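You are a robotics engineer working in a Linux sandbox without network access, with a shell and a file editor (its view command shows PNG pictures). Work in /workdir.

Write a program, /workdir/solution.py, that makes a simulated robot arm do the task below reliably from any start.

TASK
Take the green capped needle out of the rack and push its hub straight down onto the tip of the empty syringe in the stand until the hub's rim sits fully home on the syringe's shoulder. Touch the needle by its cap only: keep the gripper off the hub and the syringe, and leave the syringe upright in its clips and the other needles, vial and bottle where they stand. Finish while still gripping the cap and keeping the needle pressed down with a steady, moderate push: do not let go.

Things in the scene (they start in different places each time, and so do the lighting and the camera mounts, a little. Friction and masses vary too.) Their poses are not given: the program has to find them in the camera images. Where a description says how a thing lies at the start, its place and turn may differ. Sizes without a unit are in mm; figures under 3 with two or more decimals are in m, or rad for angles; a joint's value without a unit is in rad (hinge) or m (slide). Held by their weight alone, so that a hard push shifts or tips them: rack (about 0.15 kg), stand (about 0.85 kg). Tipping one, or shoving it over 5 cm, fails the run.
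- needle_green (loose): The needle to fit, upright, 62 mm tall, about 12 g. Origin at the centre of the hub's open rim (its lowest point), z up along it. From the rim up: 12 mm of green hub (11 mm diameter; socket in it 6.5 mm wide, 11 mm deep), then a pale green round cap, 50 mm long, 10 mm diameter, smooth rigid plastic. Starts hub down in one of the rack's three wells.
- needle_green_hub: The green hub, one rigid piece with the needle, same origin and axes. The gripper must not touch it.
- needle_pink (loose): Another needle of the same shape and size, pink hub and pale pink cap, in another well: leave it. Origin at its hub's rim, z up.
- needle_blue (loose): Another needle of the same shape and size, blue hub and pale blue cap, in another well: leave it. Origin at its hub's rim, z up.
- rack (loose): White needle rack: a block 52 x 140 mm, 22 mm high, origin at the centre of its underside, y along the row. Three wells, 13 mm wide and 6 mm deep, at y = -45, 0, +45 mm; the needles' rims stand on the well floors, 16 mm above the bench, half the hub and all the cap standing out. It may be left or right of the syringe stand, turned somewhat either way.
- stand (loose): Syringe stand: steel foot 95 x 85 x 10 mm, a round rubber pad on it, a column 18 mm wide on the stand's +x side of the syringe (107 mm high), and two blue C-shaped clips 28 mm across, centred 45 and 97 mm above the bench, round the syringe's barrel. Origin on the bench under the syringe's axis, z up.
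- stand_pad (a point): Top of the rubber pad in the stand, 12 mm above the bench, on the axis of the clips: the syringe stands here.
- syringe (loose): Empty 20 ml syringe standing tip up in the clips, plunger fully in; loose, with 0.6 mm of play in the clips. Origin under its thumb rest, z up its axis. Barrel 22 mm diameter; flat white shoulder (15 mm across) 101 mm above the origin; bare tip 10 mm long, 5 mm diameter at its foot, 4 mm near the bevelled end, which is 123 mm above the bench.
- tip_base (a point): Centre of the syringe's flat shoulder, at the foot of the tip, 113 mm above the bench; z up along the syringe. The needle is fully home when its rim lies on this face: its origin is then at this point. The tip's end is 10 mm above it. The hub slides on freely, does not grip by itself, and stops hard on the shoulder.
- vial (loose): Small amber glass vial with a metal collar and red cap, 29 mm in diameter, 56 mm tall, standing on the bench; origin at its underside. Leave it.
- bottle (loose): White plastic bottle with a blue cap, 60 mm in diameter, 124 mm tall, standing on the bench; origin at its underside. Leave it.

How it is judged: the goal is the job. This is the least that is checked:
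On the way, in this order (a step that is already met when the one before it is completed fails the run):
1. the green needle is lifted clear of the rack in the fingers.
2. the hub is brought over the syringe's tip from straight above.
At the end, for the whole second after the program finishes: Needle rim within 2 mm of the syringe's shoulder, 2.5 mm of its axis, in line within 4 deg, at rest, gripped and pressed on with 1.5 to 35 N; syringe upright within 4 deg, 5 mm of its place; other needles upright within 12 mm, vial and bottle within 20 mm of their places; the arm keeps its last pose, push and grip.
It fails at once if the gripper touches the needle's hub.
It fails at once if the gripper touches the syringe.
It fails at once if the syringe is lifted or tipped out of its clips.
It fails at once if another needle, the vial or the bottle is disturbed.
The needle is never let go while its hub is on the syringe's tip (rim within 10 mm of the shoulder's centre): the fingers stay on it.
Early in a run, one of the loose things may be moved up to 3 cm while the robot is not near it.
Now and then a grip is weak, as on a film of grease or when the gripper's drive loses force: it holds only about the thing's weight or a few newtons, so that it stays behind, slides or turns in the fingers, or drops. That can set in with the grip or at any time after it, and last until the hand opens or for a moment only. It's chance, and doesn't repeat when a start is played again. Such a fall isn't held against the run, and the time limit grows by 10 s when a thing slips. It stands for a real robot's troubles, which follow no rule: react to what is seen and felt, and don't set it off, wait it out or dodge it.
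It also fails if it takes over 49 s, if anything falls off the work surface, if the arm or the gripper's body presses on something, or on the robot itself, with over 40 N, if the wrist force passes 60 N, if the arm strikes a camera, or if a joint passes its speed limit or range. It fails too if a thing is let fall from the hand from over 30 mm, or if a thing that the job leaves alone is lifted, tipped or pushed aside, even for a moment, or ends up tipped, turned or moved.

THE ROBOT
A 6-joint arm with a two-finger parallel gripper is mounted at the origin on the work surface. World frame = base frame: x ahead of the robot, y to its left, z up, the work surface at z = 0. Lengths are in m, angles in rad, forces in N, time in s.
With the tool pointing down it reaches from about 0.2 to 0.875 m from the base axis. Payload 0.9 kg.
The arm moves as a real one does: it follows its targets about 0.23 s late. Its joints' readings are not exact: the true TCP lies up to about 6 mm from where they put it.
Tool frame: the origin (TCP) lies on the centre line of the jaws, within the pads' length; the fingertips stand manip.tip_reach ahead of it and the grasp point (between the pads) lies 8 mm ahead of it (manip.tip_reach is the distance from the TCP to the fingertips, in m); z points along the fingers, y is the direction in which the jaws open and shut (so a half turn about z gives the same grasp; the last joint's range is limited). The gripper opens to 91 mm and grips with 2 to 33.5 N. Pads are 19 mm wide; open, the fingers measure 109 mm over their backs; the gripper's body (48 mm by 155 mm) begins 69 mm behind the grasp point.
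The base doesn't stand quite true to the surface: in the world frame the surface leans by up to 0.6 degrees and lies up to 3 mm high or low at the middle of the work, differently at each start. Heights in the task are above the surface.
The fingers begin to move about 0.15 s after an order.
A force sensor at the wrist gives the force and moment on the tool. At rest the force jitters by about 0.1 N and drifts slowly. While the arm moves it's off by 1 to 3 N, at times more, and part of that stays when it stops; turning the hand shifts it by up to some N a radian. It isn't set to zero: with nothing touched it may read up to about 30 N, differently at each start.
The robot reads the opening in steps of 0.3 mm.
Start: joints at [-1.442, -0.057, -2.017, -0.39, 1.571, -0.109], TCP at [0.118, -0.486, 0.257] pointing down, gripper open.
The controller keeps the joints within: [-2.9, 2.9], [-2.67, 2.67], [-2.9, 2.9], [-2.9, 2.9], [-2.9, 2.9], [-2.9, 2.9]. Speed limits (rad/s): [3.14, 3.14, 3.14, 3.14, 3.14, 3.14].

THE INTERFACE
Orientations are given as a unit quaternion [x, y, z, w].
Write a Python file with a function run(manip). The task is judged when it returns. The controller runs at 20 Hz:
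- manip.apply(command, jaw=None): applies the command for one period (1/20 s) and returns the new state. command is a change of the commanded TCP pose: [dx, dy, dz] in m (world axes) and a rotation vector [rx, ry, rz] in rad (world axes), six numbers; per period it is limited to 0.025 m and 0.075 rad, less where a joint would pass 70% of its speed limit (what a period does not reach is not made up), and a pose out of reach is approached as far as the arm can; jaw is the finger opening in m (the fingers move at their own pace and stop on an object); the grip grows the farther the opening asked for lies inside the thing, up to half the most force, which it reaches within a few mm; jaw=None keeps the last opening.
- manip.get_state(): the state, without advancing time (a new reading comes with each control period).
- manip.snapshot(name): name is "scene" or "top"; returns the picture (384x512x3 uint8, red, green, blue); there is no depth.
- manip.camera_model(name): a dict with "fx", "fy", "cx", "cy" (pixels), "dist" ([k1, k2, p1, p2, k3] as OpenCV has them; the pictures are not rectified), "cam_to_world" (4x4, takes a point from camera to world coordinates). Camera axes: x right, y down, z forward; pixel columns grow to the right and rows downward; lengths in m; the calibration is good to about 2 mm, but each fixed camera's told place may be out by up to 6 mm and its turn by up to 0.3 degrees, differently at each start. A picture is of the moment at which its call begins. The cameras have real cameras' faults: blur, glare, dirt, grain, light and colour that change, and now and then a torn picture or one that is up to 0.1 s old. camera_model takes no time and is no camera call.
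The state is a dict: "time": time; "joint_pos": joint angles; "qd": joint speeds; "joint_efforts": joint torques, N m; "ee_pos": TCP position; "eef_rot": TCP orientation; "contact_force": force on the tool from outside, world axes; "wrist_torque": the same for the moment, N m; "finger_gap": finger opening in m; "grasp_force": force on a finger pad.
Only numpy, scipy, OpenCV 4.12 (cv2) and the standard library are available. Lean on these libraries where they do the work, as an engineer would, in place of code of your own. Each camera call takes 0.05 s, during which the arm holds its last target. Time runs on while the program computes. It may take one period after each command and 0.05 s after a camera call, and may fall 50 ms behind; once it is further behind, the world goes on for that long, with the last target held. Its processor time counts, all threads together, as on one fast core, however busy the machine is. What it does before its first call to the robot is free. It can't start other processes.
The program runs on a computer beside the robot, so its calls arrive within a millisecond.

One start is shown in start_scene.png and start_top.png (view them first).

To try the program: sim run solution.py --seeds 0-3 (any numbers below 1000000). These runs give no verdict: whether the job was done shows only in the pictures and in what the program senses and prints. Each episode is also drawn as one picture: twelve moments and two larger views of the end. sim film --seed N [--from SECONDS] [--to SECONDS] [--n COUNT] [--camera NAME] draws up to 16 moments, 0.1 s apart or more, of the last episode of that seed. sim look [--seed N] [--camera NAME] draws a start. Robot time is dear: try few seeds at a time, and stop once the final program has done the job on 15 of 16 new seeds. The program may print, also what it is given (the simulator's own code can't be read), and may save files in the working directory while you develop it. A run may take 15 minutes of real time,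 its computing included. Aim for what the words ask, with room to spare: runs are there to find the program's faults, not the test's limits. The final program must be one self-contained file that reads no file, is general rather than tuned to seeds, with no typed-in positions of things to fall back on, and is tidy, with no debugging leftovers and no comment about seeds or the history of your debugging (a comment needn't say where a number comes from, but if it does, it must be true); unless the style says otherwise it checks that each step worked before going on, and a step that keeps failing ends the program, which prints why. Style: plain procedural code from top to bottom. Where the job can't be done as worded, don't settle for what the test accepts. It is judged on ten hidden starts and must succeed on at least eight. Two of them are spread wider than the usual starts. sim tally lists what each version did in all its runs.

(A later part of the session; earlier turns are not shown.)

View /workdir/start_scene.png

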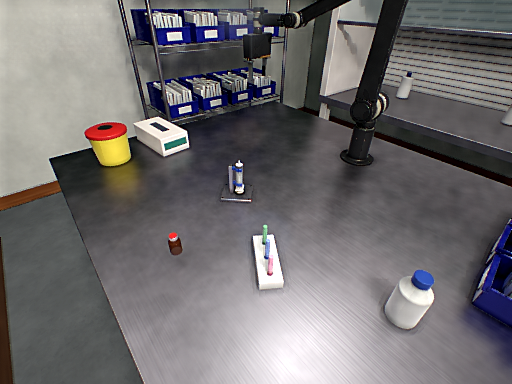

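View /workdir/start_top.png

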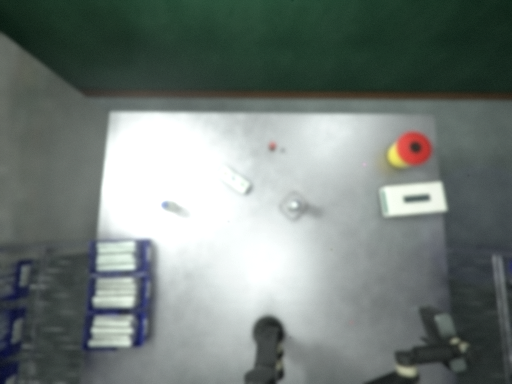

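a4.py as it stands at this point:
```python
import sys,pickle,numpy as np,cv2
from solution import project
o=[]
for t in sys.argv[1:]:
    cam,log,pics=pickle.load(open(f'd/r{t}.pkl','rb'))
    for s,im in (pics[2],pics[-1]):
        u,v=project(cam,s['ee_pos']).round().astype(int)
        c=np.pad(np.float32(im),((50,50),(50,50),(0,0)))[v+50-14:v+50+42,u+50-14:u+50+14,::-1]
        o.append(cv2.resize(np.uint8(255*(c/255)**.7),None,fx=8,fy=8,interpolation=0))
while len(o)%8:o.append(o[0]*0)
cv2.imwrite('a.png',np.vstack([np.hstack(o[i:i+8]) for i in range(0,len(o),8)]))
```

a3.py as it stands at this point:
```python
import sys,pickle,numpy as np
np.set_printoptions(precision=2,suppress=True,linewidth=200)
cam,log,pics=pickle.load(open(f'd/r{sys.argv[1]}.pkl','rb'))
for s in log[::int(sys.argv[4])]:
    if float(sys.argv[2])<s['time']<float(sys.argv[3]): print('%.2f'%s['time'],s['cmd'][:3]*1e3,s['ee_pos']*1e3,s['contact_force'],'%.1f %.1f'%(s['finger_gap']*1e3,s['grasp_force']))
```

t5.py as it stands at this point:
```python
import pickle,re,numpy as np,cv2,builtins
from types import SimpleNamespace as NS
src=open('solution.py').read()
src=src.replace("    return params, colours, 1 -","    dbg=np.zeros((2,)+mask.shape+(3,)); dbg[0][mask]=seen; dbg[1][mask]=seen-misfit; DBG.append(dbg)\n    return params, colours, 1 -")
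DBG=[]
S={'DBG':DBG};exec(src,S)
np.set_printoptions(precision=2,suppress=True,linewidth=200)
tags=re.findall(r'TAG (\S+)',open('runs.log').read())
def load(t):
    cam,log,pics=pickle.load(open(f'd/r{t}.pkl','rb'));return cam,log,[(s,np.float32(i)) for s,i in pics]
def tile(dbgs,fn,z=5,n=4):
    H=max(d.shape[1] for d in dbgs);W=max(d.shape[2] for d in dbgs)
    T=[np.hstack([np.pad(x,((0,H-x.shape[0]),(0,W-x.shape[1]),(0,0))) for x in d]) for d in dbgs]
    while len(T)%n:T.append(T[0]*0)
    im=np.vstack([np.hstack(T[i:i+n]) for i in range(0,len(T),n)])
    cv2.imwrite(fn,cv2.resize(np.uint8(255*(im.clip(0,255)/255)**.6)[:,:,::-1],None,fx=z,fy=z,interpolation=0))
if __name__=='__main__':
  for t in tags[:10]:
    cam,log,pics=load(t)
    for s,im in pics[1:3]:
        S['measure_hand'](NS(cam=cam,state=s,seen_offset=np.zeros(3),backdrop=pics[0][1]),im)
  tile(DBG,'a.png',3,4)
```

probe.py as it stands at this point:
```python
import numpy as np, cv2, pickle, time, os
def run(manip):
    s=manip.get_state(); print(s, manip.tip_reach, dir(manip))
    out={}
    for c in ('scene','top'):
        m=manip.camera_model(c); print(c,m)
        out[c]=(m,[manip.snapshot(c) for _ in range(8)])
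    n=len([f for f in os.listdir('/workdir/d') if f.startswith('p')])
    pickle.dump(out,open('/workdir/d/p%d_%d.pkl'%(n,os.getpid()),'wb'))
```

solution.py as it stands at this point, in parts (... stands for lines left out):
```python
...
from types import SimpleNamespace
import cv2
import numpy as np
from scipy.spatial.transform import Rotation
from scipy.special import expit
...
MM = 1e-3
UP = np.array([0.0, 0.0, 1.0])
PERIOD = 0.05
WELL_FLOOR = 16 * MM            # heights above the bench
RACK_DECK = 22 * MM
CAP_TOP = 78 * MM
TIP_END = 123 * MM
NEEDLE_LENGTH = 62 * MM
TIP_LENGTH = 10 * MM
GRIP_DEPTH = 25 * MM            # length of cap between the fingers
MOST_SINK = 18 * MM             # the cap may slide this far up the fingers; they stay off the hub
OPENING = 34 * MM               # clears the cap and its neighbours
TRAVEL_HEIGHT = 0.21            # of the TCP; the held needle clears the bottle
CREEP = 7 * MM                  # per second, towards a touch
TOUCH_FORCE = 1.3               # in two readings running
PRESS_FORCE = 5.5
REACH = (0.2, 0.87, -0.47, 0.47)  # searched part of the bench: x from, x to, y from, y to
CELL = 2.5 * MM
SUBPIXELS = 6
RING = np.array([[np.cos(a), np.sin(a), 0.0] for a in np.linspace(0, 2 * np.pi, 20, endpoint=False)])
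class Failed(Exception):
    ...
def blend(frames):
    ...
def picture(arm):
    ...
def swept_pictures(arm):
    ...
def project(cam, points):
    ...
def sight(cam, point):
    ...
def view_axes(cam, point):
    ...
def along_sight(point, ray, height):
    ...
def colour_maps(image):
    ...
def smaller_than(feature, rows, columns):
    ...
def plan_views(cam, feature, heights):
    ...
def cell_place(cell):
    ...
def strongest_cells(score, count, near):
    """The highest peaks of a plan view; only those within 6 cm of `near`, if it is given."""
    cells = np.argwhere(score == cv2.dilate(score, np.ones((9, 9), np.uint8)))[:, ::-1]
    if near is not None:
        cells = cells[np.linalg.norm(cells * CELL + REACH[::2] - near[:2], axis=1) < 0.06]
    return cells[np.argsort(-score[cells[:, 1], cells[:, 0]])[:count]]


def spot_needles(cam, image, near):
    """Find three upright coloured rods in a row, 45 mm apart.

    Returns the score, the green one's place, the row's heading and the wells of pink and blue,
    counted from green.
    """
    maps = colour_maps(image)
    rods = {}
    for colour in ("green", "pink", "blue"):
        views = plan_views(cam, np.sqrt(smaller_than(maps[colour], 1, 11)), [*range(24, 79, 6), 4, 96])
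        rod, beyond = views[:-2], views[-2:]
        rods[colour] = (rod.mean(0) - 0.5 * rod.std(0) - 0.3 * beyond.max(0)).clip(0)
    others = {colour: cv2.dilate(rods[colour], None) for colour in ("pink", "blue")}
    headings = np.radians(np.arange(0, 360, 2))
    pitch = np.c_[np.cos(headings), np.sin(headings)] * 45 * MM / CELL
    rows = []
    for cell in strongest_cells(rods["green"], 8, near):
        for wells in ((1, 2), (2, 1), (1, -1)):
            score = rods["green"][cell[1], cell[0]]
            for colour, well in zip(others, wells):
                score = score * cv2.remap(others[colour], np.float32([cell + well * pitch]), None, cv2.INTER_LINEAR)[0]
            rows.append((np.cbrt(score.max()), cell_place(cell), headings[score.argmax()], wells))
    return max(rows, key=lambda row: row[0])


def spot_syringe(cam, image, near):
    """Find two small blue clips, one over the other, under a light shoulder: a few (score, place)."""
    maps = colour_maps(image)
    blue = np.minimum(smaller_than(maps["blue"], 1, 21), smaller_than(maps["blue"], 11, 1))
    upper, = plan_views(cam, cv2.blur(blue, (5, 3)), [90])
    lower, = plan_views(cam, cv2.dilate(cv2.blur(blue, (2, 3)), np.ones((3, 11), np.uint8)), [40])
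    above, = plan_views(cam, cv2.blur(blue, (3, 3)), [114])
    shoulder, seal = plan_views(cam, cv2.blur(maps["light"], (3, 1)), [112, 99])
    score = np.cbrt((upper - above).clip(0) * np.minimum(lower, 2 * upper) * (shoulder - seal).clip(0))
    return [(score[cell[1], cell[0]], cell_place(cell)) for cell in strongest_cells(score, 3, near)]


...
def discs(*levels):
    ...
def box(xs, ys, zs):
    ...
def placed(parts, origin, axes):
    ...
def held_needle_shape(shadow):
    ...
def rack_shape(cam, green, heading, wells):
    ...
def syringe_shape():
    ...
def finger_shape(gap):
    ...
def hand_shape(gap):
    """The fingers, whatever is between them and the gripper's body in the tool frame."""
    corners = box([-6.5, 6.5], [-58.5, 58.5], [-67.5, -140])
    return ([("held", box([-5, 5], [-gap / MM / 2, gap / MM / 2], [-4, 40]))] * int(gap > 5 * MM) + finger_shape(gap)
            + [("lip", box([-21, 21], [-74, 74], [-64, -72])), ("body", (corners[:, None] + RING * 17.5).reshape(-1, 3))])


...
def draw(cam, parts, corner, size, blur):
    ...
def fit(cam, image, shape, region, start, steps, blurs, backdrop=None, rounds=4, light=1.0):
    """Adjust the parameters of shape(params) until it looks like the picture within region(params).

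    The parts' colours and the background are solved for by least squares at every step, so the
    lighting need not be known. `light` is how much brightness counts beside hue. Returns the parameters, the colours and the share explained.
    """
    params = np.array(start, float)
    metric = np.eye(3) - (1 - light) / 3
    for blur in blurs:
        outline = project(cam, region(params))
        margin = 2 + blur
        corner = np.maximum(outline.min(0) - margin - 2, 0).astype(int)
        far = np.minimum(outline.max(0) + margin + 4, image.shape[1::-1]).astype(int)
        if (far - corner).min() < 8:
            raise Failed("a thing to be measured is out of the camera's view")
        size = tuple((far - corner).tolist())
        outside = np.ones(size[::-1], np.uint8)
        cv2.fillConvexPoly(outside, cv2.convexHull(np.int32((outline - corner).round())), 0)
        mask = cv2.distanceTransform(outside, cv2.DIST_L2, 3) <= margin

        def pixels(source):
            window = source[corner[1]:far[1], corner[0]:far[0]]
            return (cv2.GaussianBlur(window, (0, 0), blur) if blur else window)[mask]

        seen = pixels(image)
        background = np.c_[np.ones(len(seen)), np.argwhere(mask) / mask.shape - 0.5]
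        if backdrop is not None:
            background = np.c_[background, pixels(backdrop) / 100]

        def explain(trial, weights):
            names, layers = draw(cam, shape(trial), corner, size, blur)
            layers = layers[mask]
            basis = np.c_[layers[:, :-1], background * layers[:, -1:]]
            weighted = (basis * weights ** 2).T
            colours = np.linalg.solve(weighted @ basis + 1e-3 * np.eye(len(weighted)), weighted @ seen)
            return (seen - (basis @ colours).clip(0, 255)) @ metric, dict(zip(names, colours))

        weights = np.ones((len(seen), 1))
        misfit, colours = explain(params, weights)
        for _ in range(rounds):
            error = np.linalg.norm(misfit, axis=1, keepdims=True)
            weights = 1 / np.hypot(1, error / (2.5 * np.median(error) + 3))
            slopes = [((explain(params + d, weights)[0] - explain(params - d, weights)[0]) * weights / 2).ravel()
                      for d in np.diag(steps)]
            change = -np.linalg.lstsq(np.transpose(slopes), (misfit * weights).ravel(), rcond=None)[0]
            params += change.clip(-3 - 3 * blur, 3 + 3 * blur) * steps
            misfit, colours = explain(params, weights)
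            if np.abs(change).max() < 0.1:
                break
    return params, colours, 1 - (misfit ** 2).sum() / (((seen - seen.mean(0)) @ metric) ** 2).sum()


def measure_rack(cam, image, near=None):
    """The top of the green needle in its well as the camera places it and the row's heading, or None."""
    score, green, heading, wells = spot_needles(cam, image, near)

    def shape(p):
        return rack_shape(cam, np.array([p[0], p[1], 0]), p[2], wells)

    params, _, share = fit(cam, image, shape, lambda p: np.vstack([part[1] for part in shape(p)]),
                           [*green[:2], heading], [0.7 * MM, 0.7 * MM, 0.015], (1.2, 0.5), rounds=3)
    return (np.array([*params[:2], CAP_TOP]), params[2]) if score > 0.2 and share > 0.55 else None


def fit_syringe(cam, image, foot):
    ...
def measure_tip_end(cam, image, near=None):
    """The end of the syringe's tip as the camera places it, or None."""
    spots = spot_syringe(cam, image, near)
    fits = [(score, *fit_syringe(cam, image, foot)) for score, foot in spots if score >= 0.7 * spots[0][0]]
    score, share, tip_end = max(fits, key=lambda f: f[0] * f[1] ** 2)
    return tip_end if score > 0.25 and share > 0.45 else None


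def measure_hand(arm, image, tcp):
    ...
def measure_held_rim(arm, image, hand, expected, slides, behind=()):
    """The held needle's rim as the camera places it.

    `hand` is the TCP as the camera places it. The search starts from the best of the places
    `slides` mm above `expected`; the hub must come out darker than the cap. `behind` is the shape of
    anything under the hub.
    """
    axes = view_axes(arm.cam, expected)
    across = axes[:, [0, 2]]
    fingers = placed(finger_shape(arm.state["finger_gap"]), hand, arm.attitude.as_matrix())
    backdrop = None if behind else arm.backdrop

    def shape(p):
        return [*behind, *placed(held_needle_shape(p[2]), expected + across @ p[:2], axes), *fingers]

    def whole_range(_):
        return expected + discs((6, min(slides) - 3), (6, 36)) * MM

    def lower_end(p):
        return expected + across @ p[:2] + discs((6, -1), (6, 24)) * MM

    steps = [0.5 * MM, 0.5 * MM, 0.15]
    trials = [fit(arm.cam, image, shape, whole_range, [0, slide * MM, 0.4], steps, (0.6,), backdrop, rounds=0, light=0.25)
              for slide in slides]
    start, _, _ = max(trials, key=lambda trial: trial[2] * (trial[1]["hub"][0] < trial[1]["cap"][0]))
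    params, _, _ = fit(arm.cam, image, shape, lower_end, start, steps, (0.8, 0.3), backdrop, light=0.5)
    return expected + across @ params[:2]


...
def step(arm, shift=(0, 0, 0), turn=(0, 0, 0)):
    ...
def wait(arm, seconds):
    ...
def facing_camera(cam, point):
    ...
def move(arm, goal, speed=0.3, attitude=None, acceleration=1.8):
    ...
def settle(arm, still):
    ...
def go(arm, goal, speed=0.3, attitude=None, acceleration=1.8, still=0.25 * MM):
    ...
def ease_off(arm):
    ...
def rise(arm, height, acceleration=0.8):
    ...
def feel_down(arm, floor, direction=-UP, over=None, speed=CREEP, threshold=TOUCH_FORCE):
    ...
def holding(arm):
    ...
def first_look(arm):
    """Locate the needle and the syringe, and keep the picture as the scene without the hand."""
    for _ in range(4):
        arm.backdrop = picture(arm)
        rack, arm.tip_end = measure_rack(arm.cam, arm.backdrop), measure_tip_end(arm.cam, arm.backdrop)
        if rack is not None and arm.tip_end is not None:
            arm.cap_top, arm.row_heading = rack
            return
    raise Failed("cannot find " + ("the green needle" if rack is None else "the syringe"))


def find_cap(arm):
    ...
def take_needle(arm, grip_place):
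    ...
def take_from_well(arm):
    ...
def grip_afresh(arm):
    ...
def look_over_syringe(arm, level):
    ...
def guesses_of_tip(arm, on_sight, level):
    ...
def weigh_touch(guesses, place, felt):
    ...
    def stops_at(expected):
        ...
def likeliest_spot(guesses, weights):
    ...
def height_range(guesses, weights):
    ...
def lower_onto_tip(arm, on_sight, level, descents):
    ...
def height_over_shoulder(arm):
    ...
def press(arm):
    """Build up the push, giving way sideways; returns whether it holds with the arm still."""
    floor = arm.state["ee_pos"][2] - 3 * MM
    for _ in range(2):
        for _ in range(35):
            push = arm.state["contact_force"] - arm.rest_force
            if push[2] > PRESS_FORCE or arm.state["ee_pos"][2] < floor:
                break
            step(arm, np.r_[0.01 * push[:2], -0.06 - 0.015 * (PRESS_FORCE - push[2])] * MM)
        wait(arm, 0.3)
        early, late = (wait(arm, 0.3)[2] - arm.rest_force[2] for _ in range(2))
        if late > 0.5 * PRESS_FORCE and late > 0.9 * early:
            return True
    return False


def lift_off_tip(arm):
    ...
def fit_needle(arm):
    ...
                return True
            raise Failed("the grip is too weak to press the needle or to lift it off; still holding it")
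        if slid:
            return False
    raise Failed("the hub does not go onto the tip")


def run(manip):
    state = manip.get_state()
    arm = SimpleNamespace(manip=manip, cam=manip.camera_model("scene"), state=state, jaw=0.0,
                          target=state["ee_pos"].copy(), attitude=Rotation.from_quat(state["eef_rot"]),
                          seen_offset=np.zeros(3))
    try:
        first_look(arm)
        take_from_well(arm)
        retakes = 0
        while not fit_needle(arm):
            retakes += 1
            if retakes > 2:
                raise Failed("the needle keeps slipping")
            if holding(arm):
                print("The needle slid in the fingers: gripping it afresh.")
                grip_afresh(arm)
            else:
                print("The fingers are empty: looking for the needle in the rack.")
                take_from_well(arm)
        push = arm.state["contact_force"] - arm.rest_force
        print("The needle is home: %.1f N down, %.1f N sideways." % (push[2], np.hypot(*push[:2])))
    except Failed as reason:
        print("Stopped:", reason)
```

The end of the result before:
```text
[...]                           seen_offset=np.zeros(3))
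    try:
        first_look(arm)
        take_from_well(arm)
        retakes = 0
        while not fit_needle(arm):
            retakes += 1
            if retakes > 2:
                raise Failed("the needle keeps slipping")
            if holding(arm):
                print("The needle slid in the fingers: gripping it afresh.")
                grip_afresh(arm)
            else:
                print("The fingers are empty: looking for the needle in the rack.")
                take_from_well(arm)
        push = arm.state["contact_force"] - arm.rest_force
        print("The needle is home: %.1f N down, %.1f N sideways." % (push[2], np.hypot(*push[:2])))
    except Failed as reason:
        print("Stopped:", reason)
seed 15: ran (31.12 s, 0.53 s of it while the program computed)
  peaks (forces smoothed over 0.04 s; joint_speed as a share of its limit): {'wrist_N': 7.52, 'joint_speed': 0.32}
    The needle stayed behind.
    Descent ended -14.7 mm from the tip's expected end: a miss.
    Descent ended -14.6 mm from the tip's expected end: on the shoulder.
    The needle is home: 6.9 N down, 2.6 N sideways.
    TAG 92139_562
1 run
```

```bash
cd /workdir; python3 a4.py 92139_562; python3 a3.py 92139_562 20 31 3; cat > t12.py <<'E'
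from t5 import *
import sys
from scipy.spatial.transform import Rotation
cam,log,pics=load(sys.argv[1])
s,im=pics[-2]
arm=NS(cam=cam,state=s,seen_offset=np.zeros(3),backdrop=pics[0][1],attitude=Rotation.from_quat(s['eef_rot']))
tip=S['measure_tip_end'](cam,np.float32(s['still']));off=S['measure_hand'](arm,im,s['ee_pos']);h=s['ee_pos']+off
rim=S['measure_held_rim'](arm,im,h,h-[0,0,.056],range(-20,19,2));ax=S['view_axes'](cam,tip);ray=S['sight'](cam,tip)
print('ray',ray,'seat',(rim-h+[0,0,.056])@ax*1e3)
e=pics[-1][0]['ee_pos'];print('final vs aim',(e-S['along_sight'](tip-rim+s['ee_pos'],ray,e[2]+.01))@ax*1e3)
E
python3 t12.py 92139_562
```

View /workdir/a.png

```text
20.21 [ 0.22 -1.33  0.  ] [ 432.28 -247.5   205.93] [-4.51 -4.09  3.24] 9.6 16.7
20.36 [ 0.49 -3.15  0.  ] [ 432.58 -247.48  205.75] [-4.03 -2.33  3.15] 9.6 16.7
20.51 [ 0.    0.   -3.79] [ 432.91 -253.99  205.46] [-4.86 -4.45  3.63] 9.6 16.7
20.66 [ 0.    0.   -3.79] [ 433.55 -259.72  202.53] [-5.08 -4.76  4.39] 9.6 16.7
20.81 [0. 0. 0.] [ 433.95 -261.16  193.26] [-3.98 -3.77  4.26] 9.6 16.7
20.96 [0. 0. 0.] [ 434.31 -260.08  187.47] [-4.5  -4.01  3.13] 9.6 16.7
21.11 [0. 0. 0.] [ 435.02 -259.11  185.95] [-4.36 -4.39  2.68] 9.6 16.7
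21.26 [0. 0. 0.] [ 434.27 -260.    185.5 ] [-4.54 -4.1   3.5 ] 9.6 16.7
21.41 [0. 0. 0.] [ 434.47 -259.65  185.33] [-4.36 -4.14  3.34] 9.6 16.7
21.56 [-0.02 -0.03 -0.35] [ 434.38 -259.78  185.25] [-4.33 -4.07  3.42] 9.6 16.7
21.71 [-0.   -0.   -0.35] [ 434.21 -260.    184.77] [-4.53 -4.32  3.4 ] 9.6 16.7
21.86 [ 0.02  0.02 -0.35] [ 434.07 -260.17  183.86] [-4.34 -3.82  2.97] 9.6 16.7
22.01 [ 0.03  0.03 -0.35] [ 434.05 -260.19  182.85] [-4.34 -4.1   3.26] 9.6 16.7
22.16 [ 0.02  0.02 -0.35] [ 434.09 -260.16  181.81] [-4.69 -4.37  3.28] 9.6 16.7
22.31 [ 0.02  0.02 -0.35] [ 434.12 -260.15  180.77] [-4.53 -3.97  3.73] 9.6 16.7
22.46 [ 0.01  0.02 -0.35] [ 434.14 -260.14  179.72] [-4.24 -3.9   3.63] 9.6 16.7
22.61 [ 0.01  0.02 -0.35] [ 434.15 -260.14  178.67] [-4.19 -4.29  3.26] 9.6 16.7
22.76 [ 0.01  0.02 -0.35] [ 434.13 -260.16  177.62] [-4.73 -3.71  2.86] 9.6 16.7
22.91 [ 0.01  0.01 -0.35] [ 434.25 -259.96  176.57] [-4.46 -3.93  3.54] 9.6 16.7
23.06 [-0.01 -0.02 -0.35] [ 434.38 -259.74  175.52] [-4.68 -3.64  3.16] 9.6 16.7
23.21 [-0.02 -0.03 -0.35] [ 434.44 -259.66  174.48] [-4.44 -3.92  3.2 ] 9.6 16.7
23.36 [-0.02 -0.04 -0.35] [ 434.45 -259.64  173.42] [-4.72 -3.73  2.98] 9.6 16.7
23.51 [-0.02 -0.04 -0.35] [ 434.45 -259.64  172.37] [-4.49 -4.    3.07] 9.6 16.7
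23.66 [-0.02 -0.04 -0.35] [ 434.45 -259.63  171.32] [-4.68 -4.31  3.49] 9.6 16.7
23.81 [-0.02 -0.04 -0.35] [ 434.45 -259.63  170.27] [-4.71 -4.14  3.14] 9.6 16.7
23.96 [-0.02 -0.03 -0.35] [ 434.38 -259.75  169.23] [-4.41 -3.86  3.29] 9.6 16.7
24.11 [-0.   -0.   -0.35] [ 434.21 -260.03  168.18] [-4.35 -4.14  3.29] 9.6 16.7
24.26 [ 0.02  0.03 -0.35] [ 434.08 -260.23  167.12] [-4.88 -3.98  3.1 ] 9.6 16.7
24.41 [ 0.02  0.04 -0.35] [ 434.22 -260.35  166.3 ] [-4.96 -3.5   4.42] 9.6 16.7
24.56 [0.   0.   2.97] [ 434.73 -260.56  166.08] [-4.84 -3.32  6.54] 9.6 16.7
24.71 [0.   0.   3.26] [ 434.57 -260.34  165.96] [-4.48 -3.47  7.01] 9.6 16.7
24.86 [0.   0.   3.86] [ 432.52 -259.11  167.78] [-3.99 -3.83  2.55] 9.6 16.7
25.01 [0.   0.   0.84] [ 433.26 -259.75  178.29] [-3.85 -3.86  2.85] 9.6 16.7
25.16 [0. 0. 0.] [ 433.87 -260.22  187.1 ] [-5.13 -4.18  3.29] 9.6 16.7
25.31 [-1.94 -2.73  0.  ] [ 433.86 -260.21  190.03] [-4.75 -3.95  3.05] 9.6 16.7
25.46 [-0.    0.   -1.38] [ 432.87 -261.62  190.85] [-4.47 -2.92  3.51] 9.6 16.7
25.61 [ 0.   -0.   -3.28] [ 429.98 -267.05  191.24] [-4.83 -4.24  3.37] 9.6 16.7
25.76 [0. 0. 0.] [ 428.54 -269.14  185.19] [-4.72 -4.33  2.63] 9.6 16.7
25.91 [0. 0. 0.] [ 428.37 -268.43  180.29] [-4.85 -3.91  3.13] 9.6 16.7
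26.06 [0. 0. 0.] [ 429.44 -266.83  178.81] [-4.72 -4.01  3.61] 9.6 16.7
26.21 [0. 0. 0.] [ 428.62 -267.79  178.35] [-4.9  -4.59  3.1 ] 9.6 16.7
26.36 [0. 0. 0.] [ 428.5  -267.91  178.18] [-4.6  -3.84  3.1 ] 9.6 16.7
26.51 [ 0.    0.   -0.35] [ 428.45 -267.99  178.11] [-4.56 -4.03  3.24] 9.6 16.7
26.66 [ 0.01  0.01 -0.35] [ 428.43 -268.04  177.64] [-4.72 -3.96  3.4 ] 9.6 16.7
26.81 [ 0.01  0.01 -0.35] [ 428.42 -268.02  176.73] [-4.17 -4.07  3.32] 9.6 16.7
26.96 [ 0.01  0.01 -0.35] [ 428.53 -268.11  175.92] [-4.2  -3.88  3.89] 9.6 16.7
27.11 [-0.03  0.04 -0.35] [ 428.83 -268.34  175.45] [-4.42 -4.35  4.29] 9.6 16.7
27.26 [ 0.04  0.02 -0.35] [ 427.99 -268.23  173.36] [-4.51 -3.74  3.68] 9.6 16.7
27.41 [ 0.06  0.03 -0.35] [ 428.07 -268.2   172.4 ] [-4.67 -3.83  3.49] 9.6 16.7
27.56 [ 0.04  0.04 -0.35] [ 428.16 -268.26  171.46] [-4.72 -3.75  3.33] 9.6 16.7
27.71 [ 0.03  0.04 -0.35] [ 428.22 -268.34  170.46] [-5.09 -4.01  3.45] 9.6 16.7
27.86 [ 0.03  0.05 -0.35] [ 428.35 -268.26  169.45] [-4.95 -4.33  3.34] 9.6 16.7
28.01 [-0.01  0.02 -0.35] [ 428.63 -268.02  168.54] [-5.31 -4.68  3.66] 9.6 16.7
28.16 [-0.03 -0.   -0.35] [ 428.75 -267.86  167.54] [-5.42 -5.27  3.66] 9.6 16.7
28.31 [-0.03 -0.02 -0.35] [ 428.76 -267.74  166.48] [-5.61 -5.62  3.57] 9.6 16.7
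28.46 [-0.01 -0.01 -0.1 ] [ 429.18 -267.95  166.27] [-5.92 -5.34  6.69] 9.6 16.8
28.61 [-0.02 -0.01 -0.06] [ 429.53 -268.21  166.19] [-6.97 -4.5   9.39] 9.6 16.8
28.76 [0. 0. 0.] [ 429.68 -268.33  166.17] [-7.23 -4.54 10.27] 9.6 16.8
28.91 [0. 0. 0.] [ 429.72 -268.36  166.17] [-7.32 -4.37 10.27] 9.6 16.8
29.06 [0. 0. 0.] [ 429.73 -268.37  166.16] [-7.32 -4.31 10.29] 9.6 16.8
29.21 [0. 0. 0.] [ 429.73 -268.37  166.16] [-7.32 -4.48 10.3 ] 9.6 16.8
29.36 [0. 0. 0.] [ 429.73 -268.38  166.16] [-7.23 -4.3  10.18] 9.6 16.8
29.51 [0. 0. 0.] [ 429.73 -268.38  166.16] [-7.3  -4.32 10.32] 9.6 16.8
ray [-0.52 -0.74 -0.42] seat [-0.34  0.    1.06]
final vs aim [ -1.12  -0.59 -10.  ]
```

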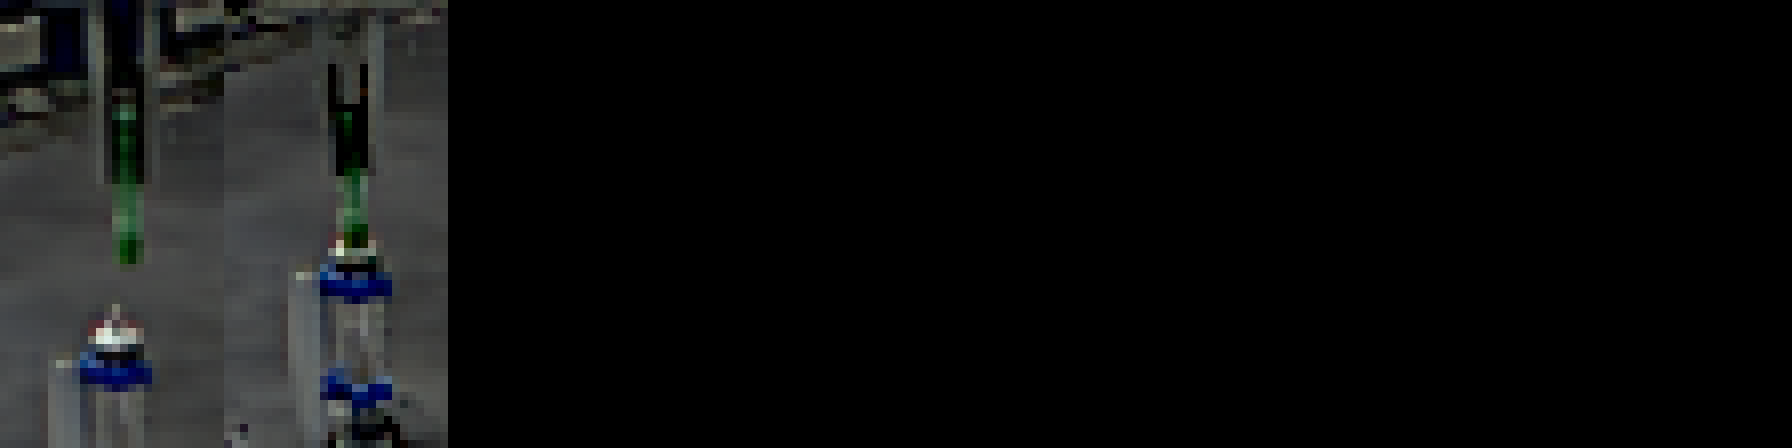

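```bash
cd /workdir; python3 - <<'E'
s=open('solution.py').read()
def sub(a,b):
    global s
    assert s.count(a)==1,a
    s=s.replace(a,b)
sub("""            if push[2] > PRESS_FORCE or arm.state["ee_pos"][2] < floor:
                break
            step(arm, np.r_[0.01 * push[:2], -0.06 - 0.015 * (PRESS_FORCE - push[2])] * MM)
""","""            lacking = PRESS_FORCE - push[2]
            if (lacking < 0 and np.hypot(*push[:2]) < 1.5) or arm.state["ee_pos"][2] < floor:
                break
            step(arm, np.r_[0.025 * push[:2], -0.06 * (lacking > 0) - 0.015 * lacking] * MM)
""")
sub("""    return ([("held", box([-5, 5], [-gap / MM / 2, gap / MM / 2], [-4, 40]))] * int(gap > 5 * MM) + finger_shape(gap)
            + [("lip", box([-21, 21], [-74, 74], [-64, -72])), ("body", (corners[:, None] + RING * 17.5).reshape(-1, 3))])
""","""    held = [("held", box([-5, 5], [-5, 5], [-4, 40]))] if gap > 5 * MM else []
    return held + finger_shape(gap) + [("lip", box([-21, 21], [-74, 74], [-64, -72])),
                                       ("body", (corners[:, None] + RING * 17.5).reshape(-1, 3))]
""")
sub("beside hue. Returns the parameters, the colours and the share explained.","beside hue.\n    Returns the parameters, the colours and the share of the picture explained.")
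sub("steps, (0.6,), backdrop, rounds=0, light=0.25)\n              for slide in slides]","steps, (0.6,), backdrop,\n                  rounds=0, light=0.25) for slide in slides]")
sub('''def run(manip):
''','''def run(manip):
    """Look, take the needle, fit it; take it again if it slips."""
''')
open('solution.py','w').write(s)
E
awk 'length>120' solution.py; grep -n DBG solution.py; sim run solution.py --seeds 100-107 | tee final.log | grep -v printed:
```

```text
seed 100: ran (22.37 s, 0.62 s of it while the program computed)
  peaks (forces smoothed over 0.04 s; joint_speed as a share of its limit): {'wrist_N': 8.56, 'joint_speed': 0.36}
    Descent ended -10.3 mm from the tip's expected end: on the shoulder.
    The needle is home: 6.8 N down, 1.0 N sideways.
seed 101: ran (2.86 s, 0.56 s of it while the program computed)
  peaks (forces smoothed over 0.04 s; joint_speed as a share of its limit): {'wrist_N': 0.01, 'joint_speed': 0.0}
    Stopped: cannot find the green needle
seed 102: ran (23.26 s, 0.51 s of it while the program computed)
  peaks (forces smoothed over 0.04 s; joint_speed as a share of its limit): {'wrist_N': 8.66, 'joint_speed': 0.36}
    Descent ended -12.0 mm from the tip's expected end: on the shoulder.
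    The needle is home: 6.6 N down, 1.0 N sideways.
seed 103: ran (23.02 s, 0.47 s of it while the program computed)
  peaks (forces smoothed over 0.04 s; joint_speed as a share of its limit): {'wrist_N': 7.2, 'joint_speed': 0.35}
    Descent ended -11.2 mm from the tip's expected end: on the shoulder.
    The needle is home: 6.8 N down, 1.6 N sideways.
seed 104: ran (50.48 s, 1.18 s of it while the program computed)
  peaks (forces smoothed over 0.04 s; joint_speed as a share of its limit): {'wrist_N': 7.9, 'joint_speed': 0.25}
    Descent ended -15.9 mm from the tip's expected end: nothing felt.
    The needle slid in the fingers: gripping it afresh.
    Descent ended -11.3 mm from the tip's expected end: on the shoulder.
    The needle is home: 6.3 N down, 1.4 N sideways.
seed 105: ran (21.06 s, 0.56 s of it while the program computed)
  peaks (forces smoothed over 0.04 s; joint_speed as a share of its limit): {'wrist_N': 6.72, 'joint_speed': 0.3}
    Descent ended -9.5 mm from the tip's expected end: on the shoulder.
    The needle is home: 6.5 N down, 1.6 N sideways.
seed 106: ran (21.82 s, 0.52 s of it while the program computed)
  peaks (forces smoothed over 0.04 s; joint_speed as a share of its limit): {'wrist_N': 6.27, 'joint_speed': 0.26}
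    Descent ended -7.5 mm from the tip's expected end: on the shoulder.
    The needle is home: 6.2 N down, 0.7 N sideways.
seed 107: ran (23.66 s, 0.51 s of it while the program computed)
  peaks (forces smoothed over 0.04 s; joint_speed as a share of its limit): {'wrist_N': 6.08, 'joint_speed': 0.27}
    Descent ended +1.3 mm from the tip's expected end: a miss.
    Descent ended -8.4 mm from the tip's expected end: on the shoulder.
    The needle is home: 6.2 N down, 0.8 N sideways.
seed 100 drawn, picture: /workdir/pics/film_41_100.png
seed 102 drawn, picture: /workdir/pics/film_41_102.png
seed 103 drawn, picture: /workdir/pics/film_41_103.png
seed 104 drawn, picture: /workdir/pics/film_41_104.png
seed 105 drawn, picture: /workdir/pics/film_41_105.png
seed 106 drawn, picture: /workdir/pics/film_41_106.png
seed 107 drawn, picture: /workdir/pics/film_41_107.png
8 run
```

```bash
cd /workdir; rm -f d/q*; sed "s#/workdir/d/p%d_%d#/workdir/d/q%d_%d#" probe.py > probe2.py; sim run probe2.py --seeds 101 >/dev/null; cat > t13.py <<'E'
from t5 import *
import glob
d=pickle.load(open(glob.glob('d/q*')[0],'rb'));cam,ims=d['scene'];im=S['blend'](ims[:5])
cv2.imwrite('a.png',cv2.resize(np.uint8(im[:,:,::-1]),None,fx=3,fy=3,interpolation=0))
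r=S['spot_needles'](cam,im,None);print(r,S['project'](cam,r[1]))
print(S['measure_rack'](cam,im),S['spot_syringe'](cam,im,None));tile(DBG,'b.png',6,1)
E
python3 t13.py; sim tally | tail -4
```

View /workdir/a.png

View /workdir/pics/film_41_104.png

```text
(np.float32(0.35149685), array([ 0.57, -0.16,  0.  ]), np.float64(4.468042885105484), (1, -1)) [217.67 191.21]
None [(np.float32(0.76875865), array([0.69, 0.15, 0.  ])), (np.float32(0.2956228), array([0.72, 0.18, 0.  ])), (np.float32(0.20483501), array([0.71, 0.2 , 0.  ]))]
version 9, dev.py: 1 runs, on seeds 14; peak wrist force 13 N, highest fall 0 mm, largest shift of a thing to be left alone 2 mm
version 10, dev.py: 1 runs, on seeds 15; peak wrist force 8 N, highest fall 0 mm, largest shift of a thing to be left alone 1 mm
version 11, solution.py as it stands: 8 runs, on seeds 100-107; peak wrist force 9 N, highest fall 0 mm, largest shift of a thing to be left alone 2 mm
version 12, probe2.py: 1 runs, on seeds 101; peak wrist force 0 N, highest fall 0 mm, largest shift of a thing to be left alone 0 mm
```

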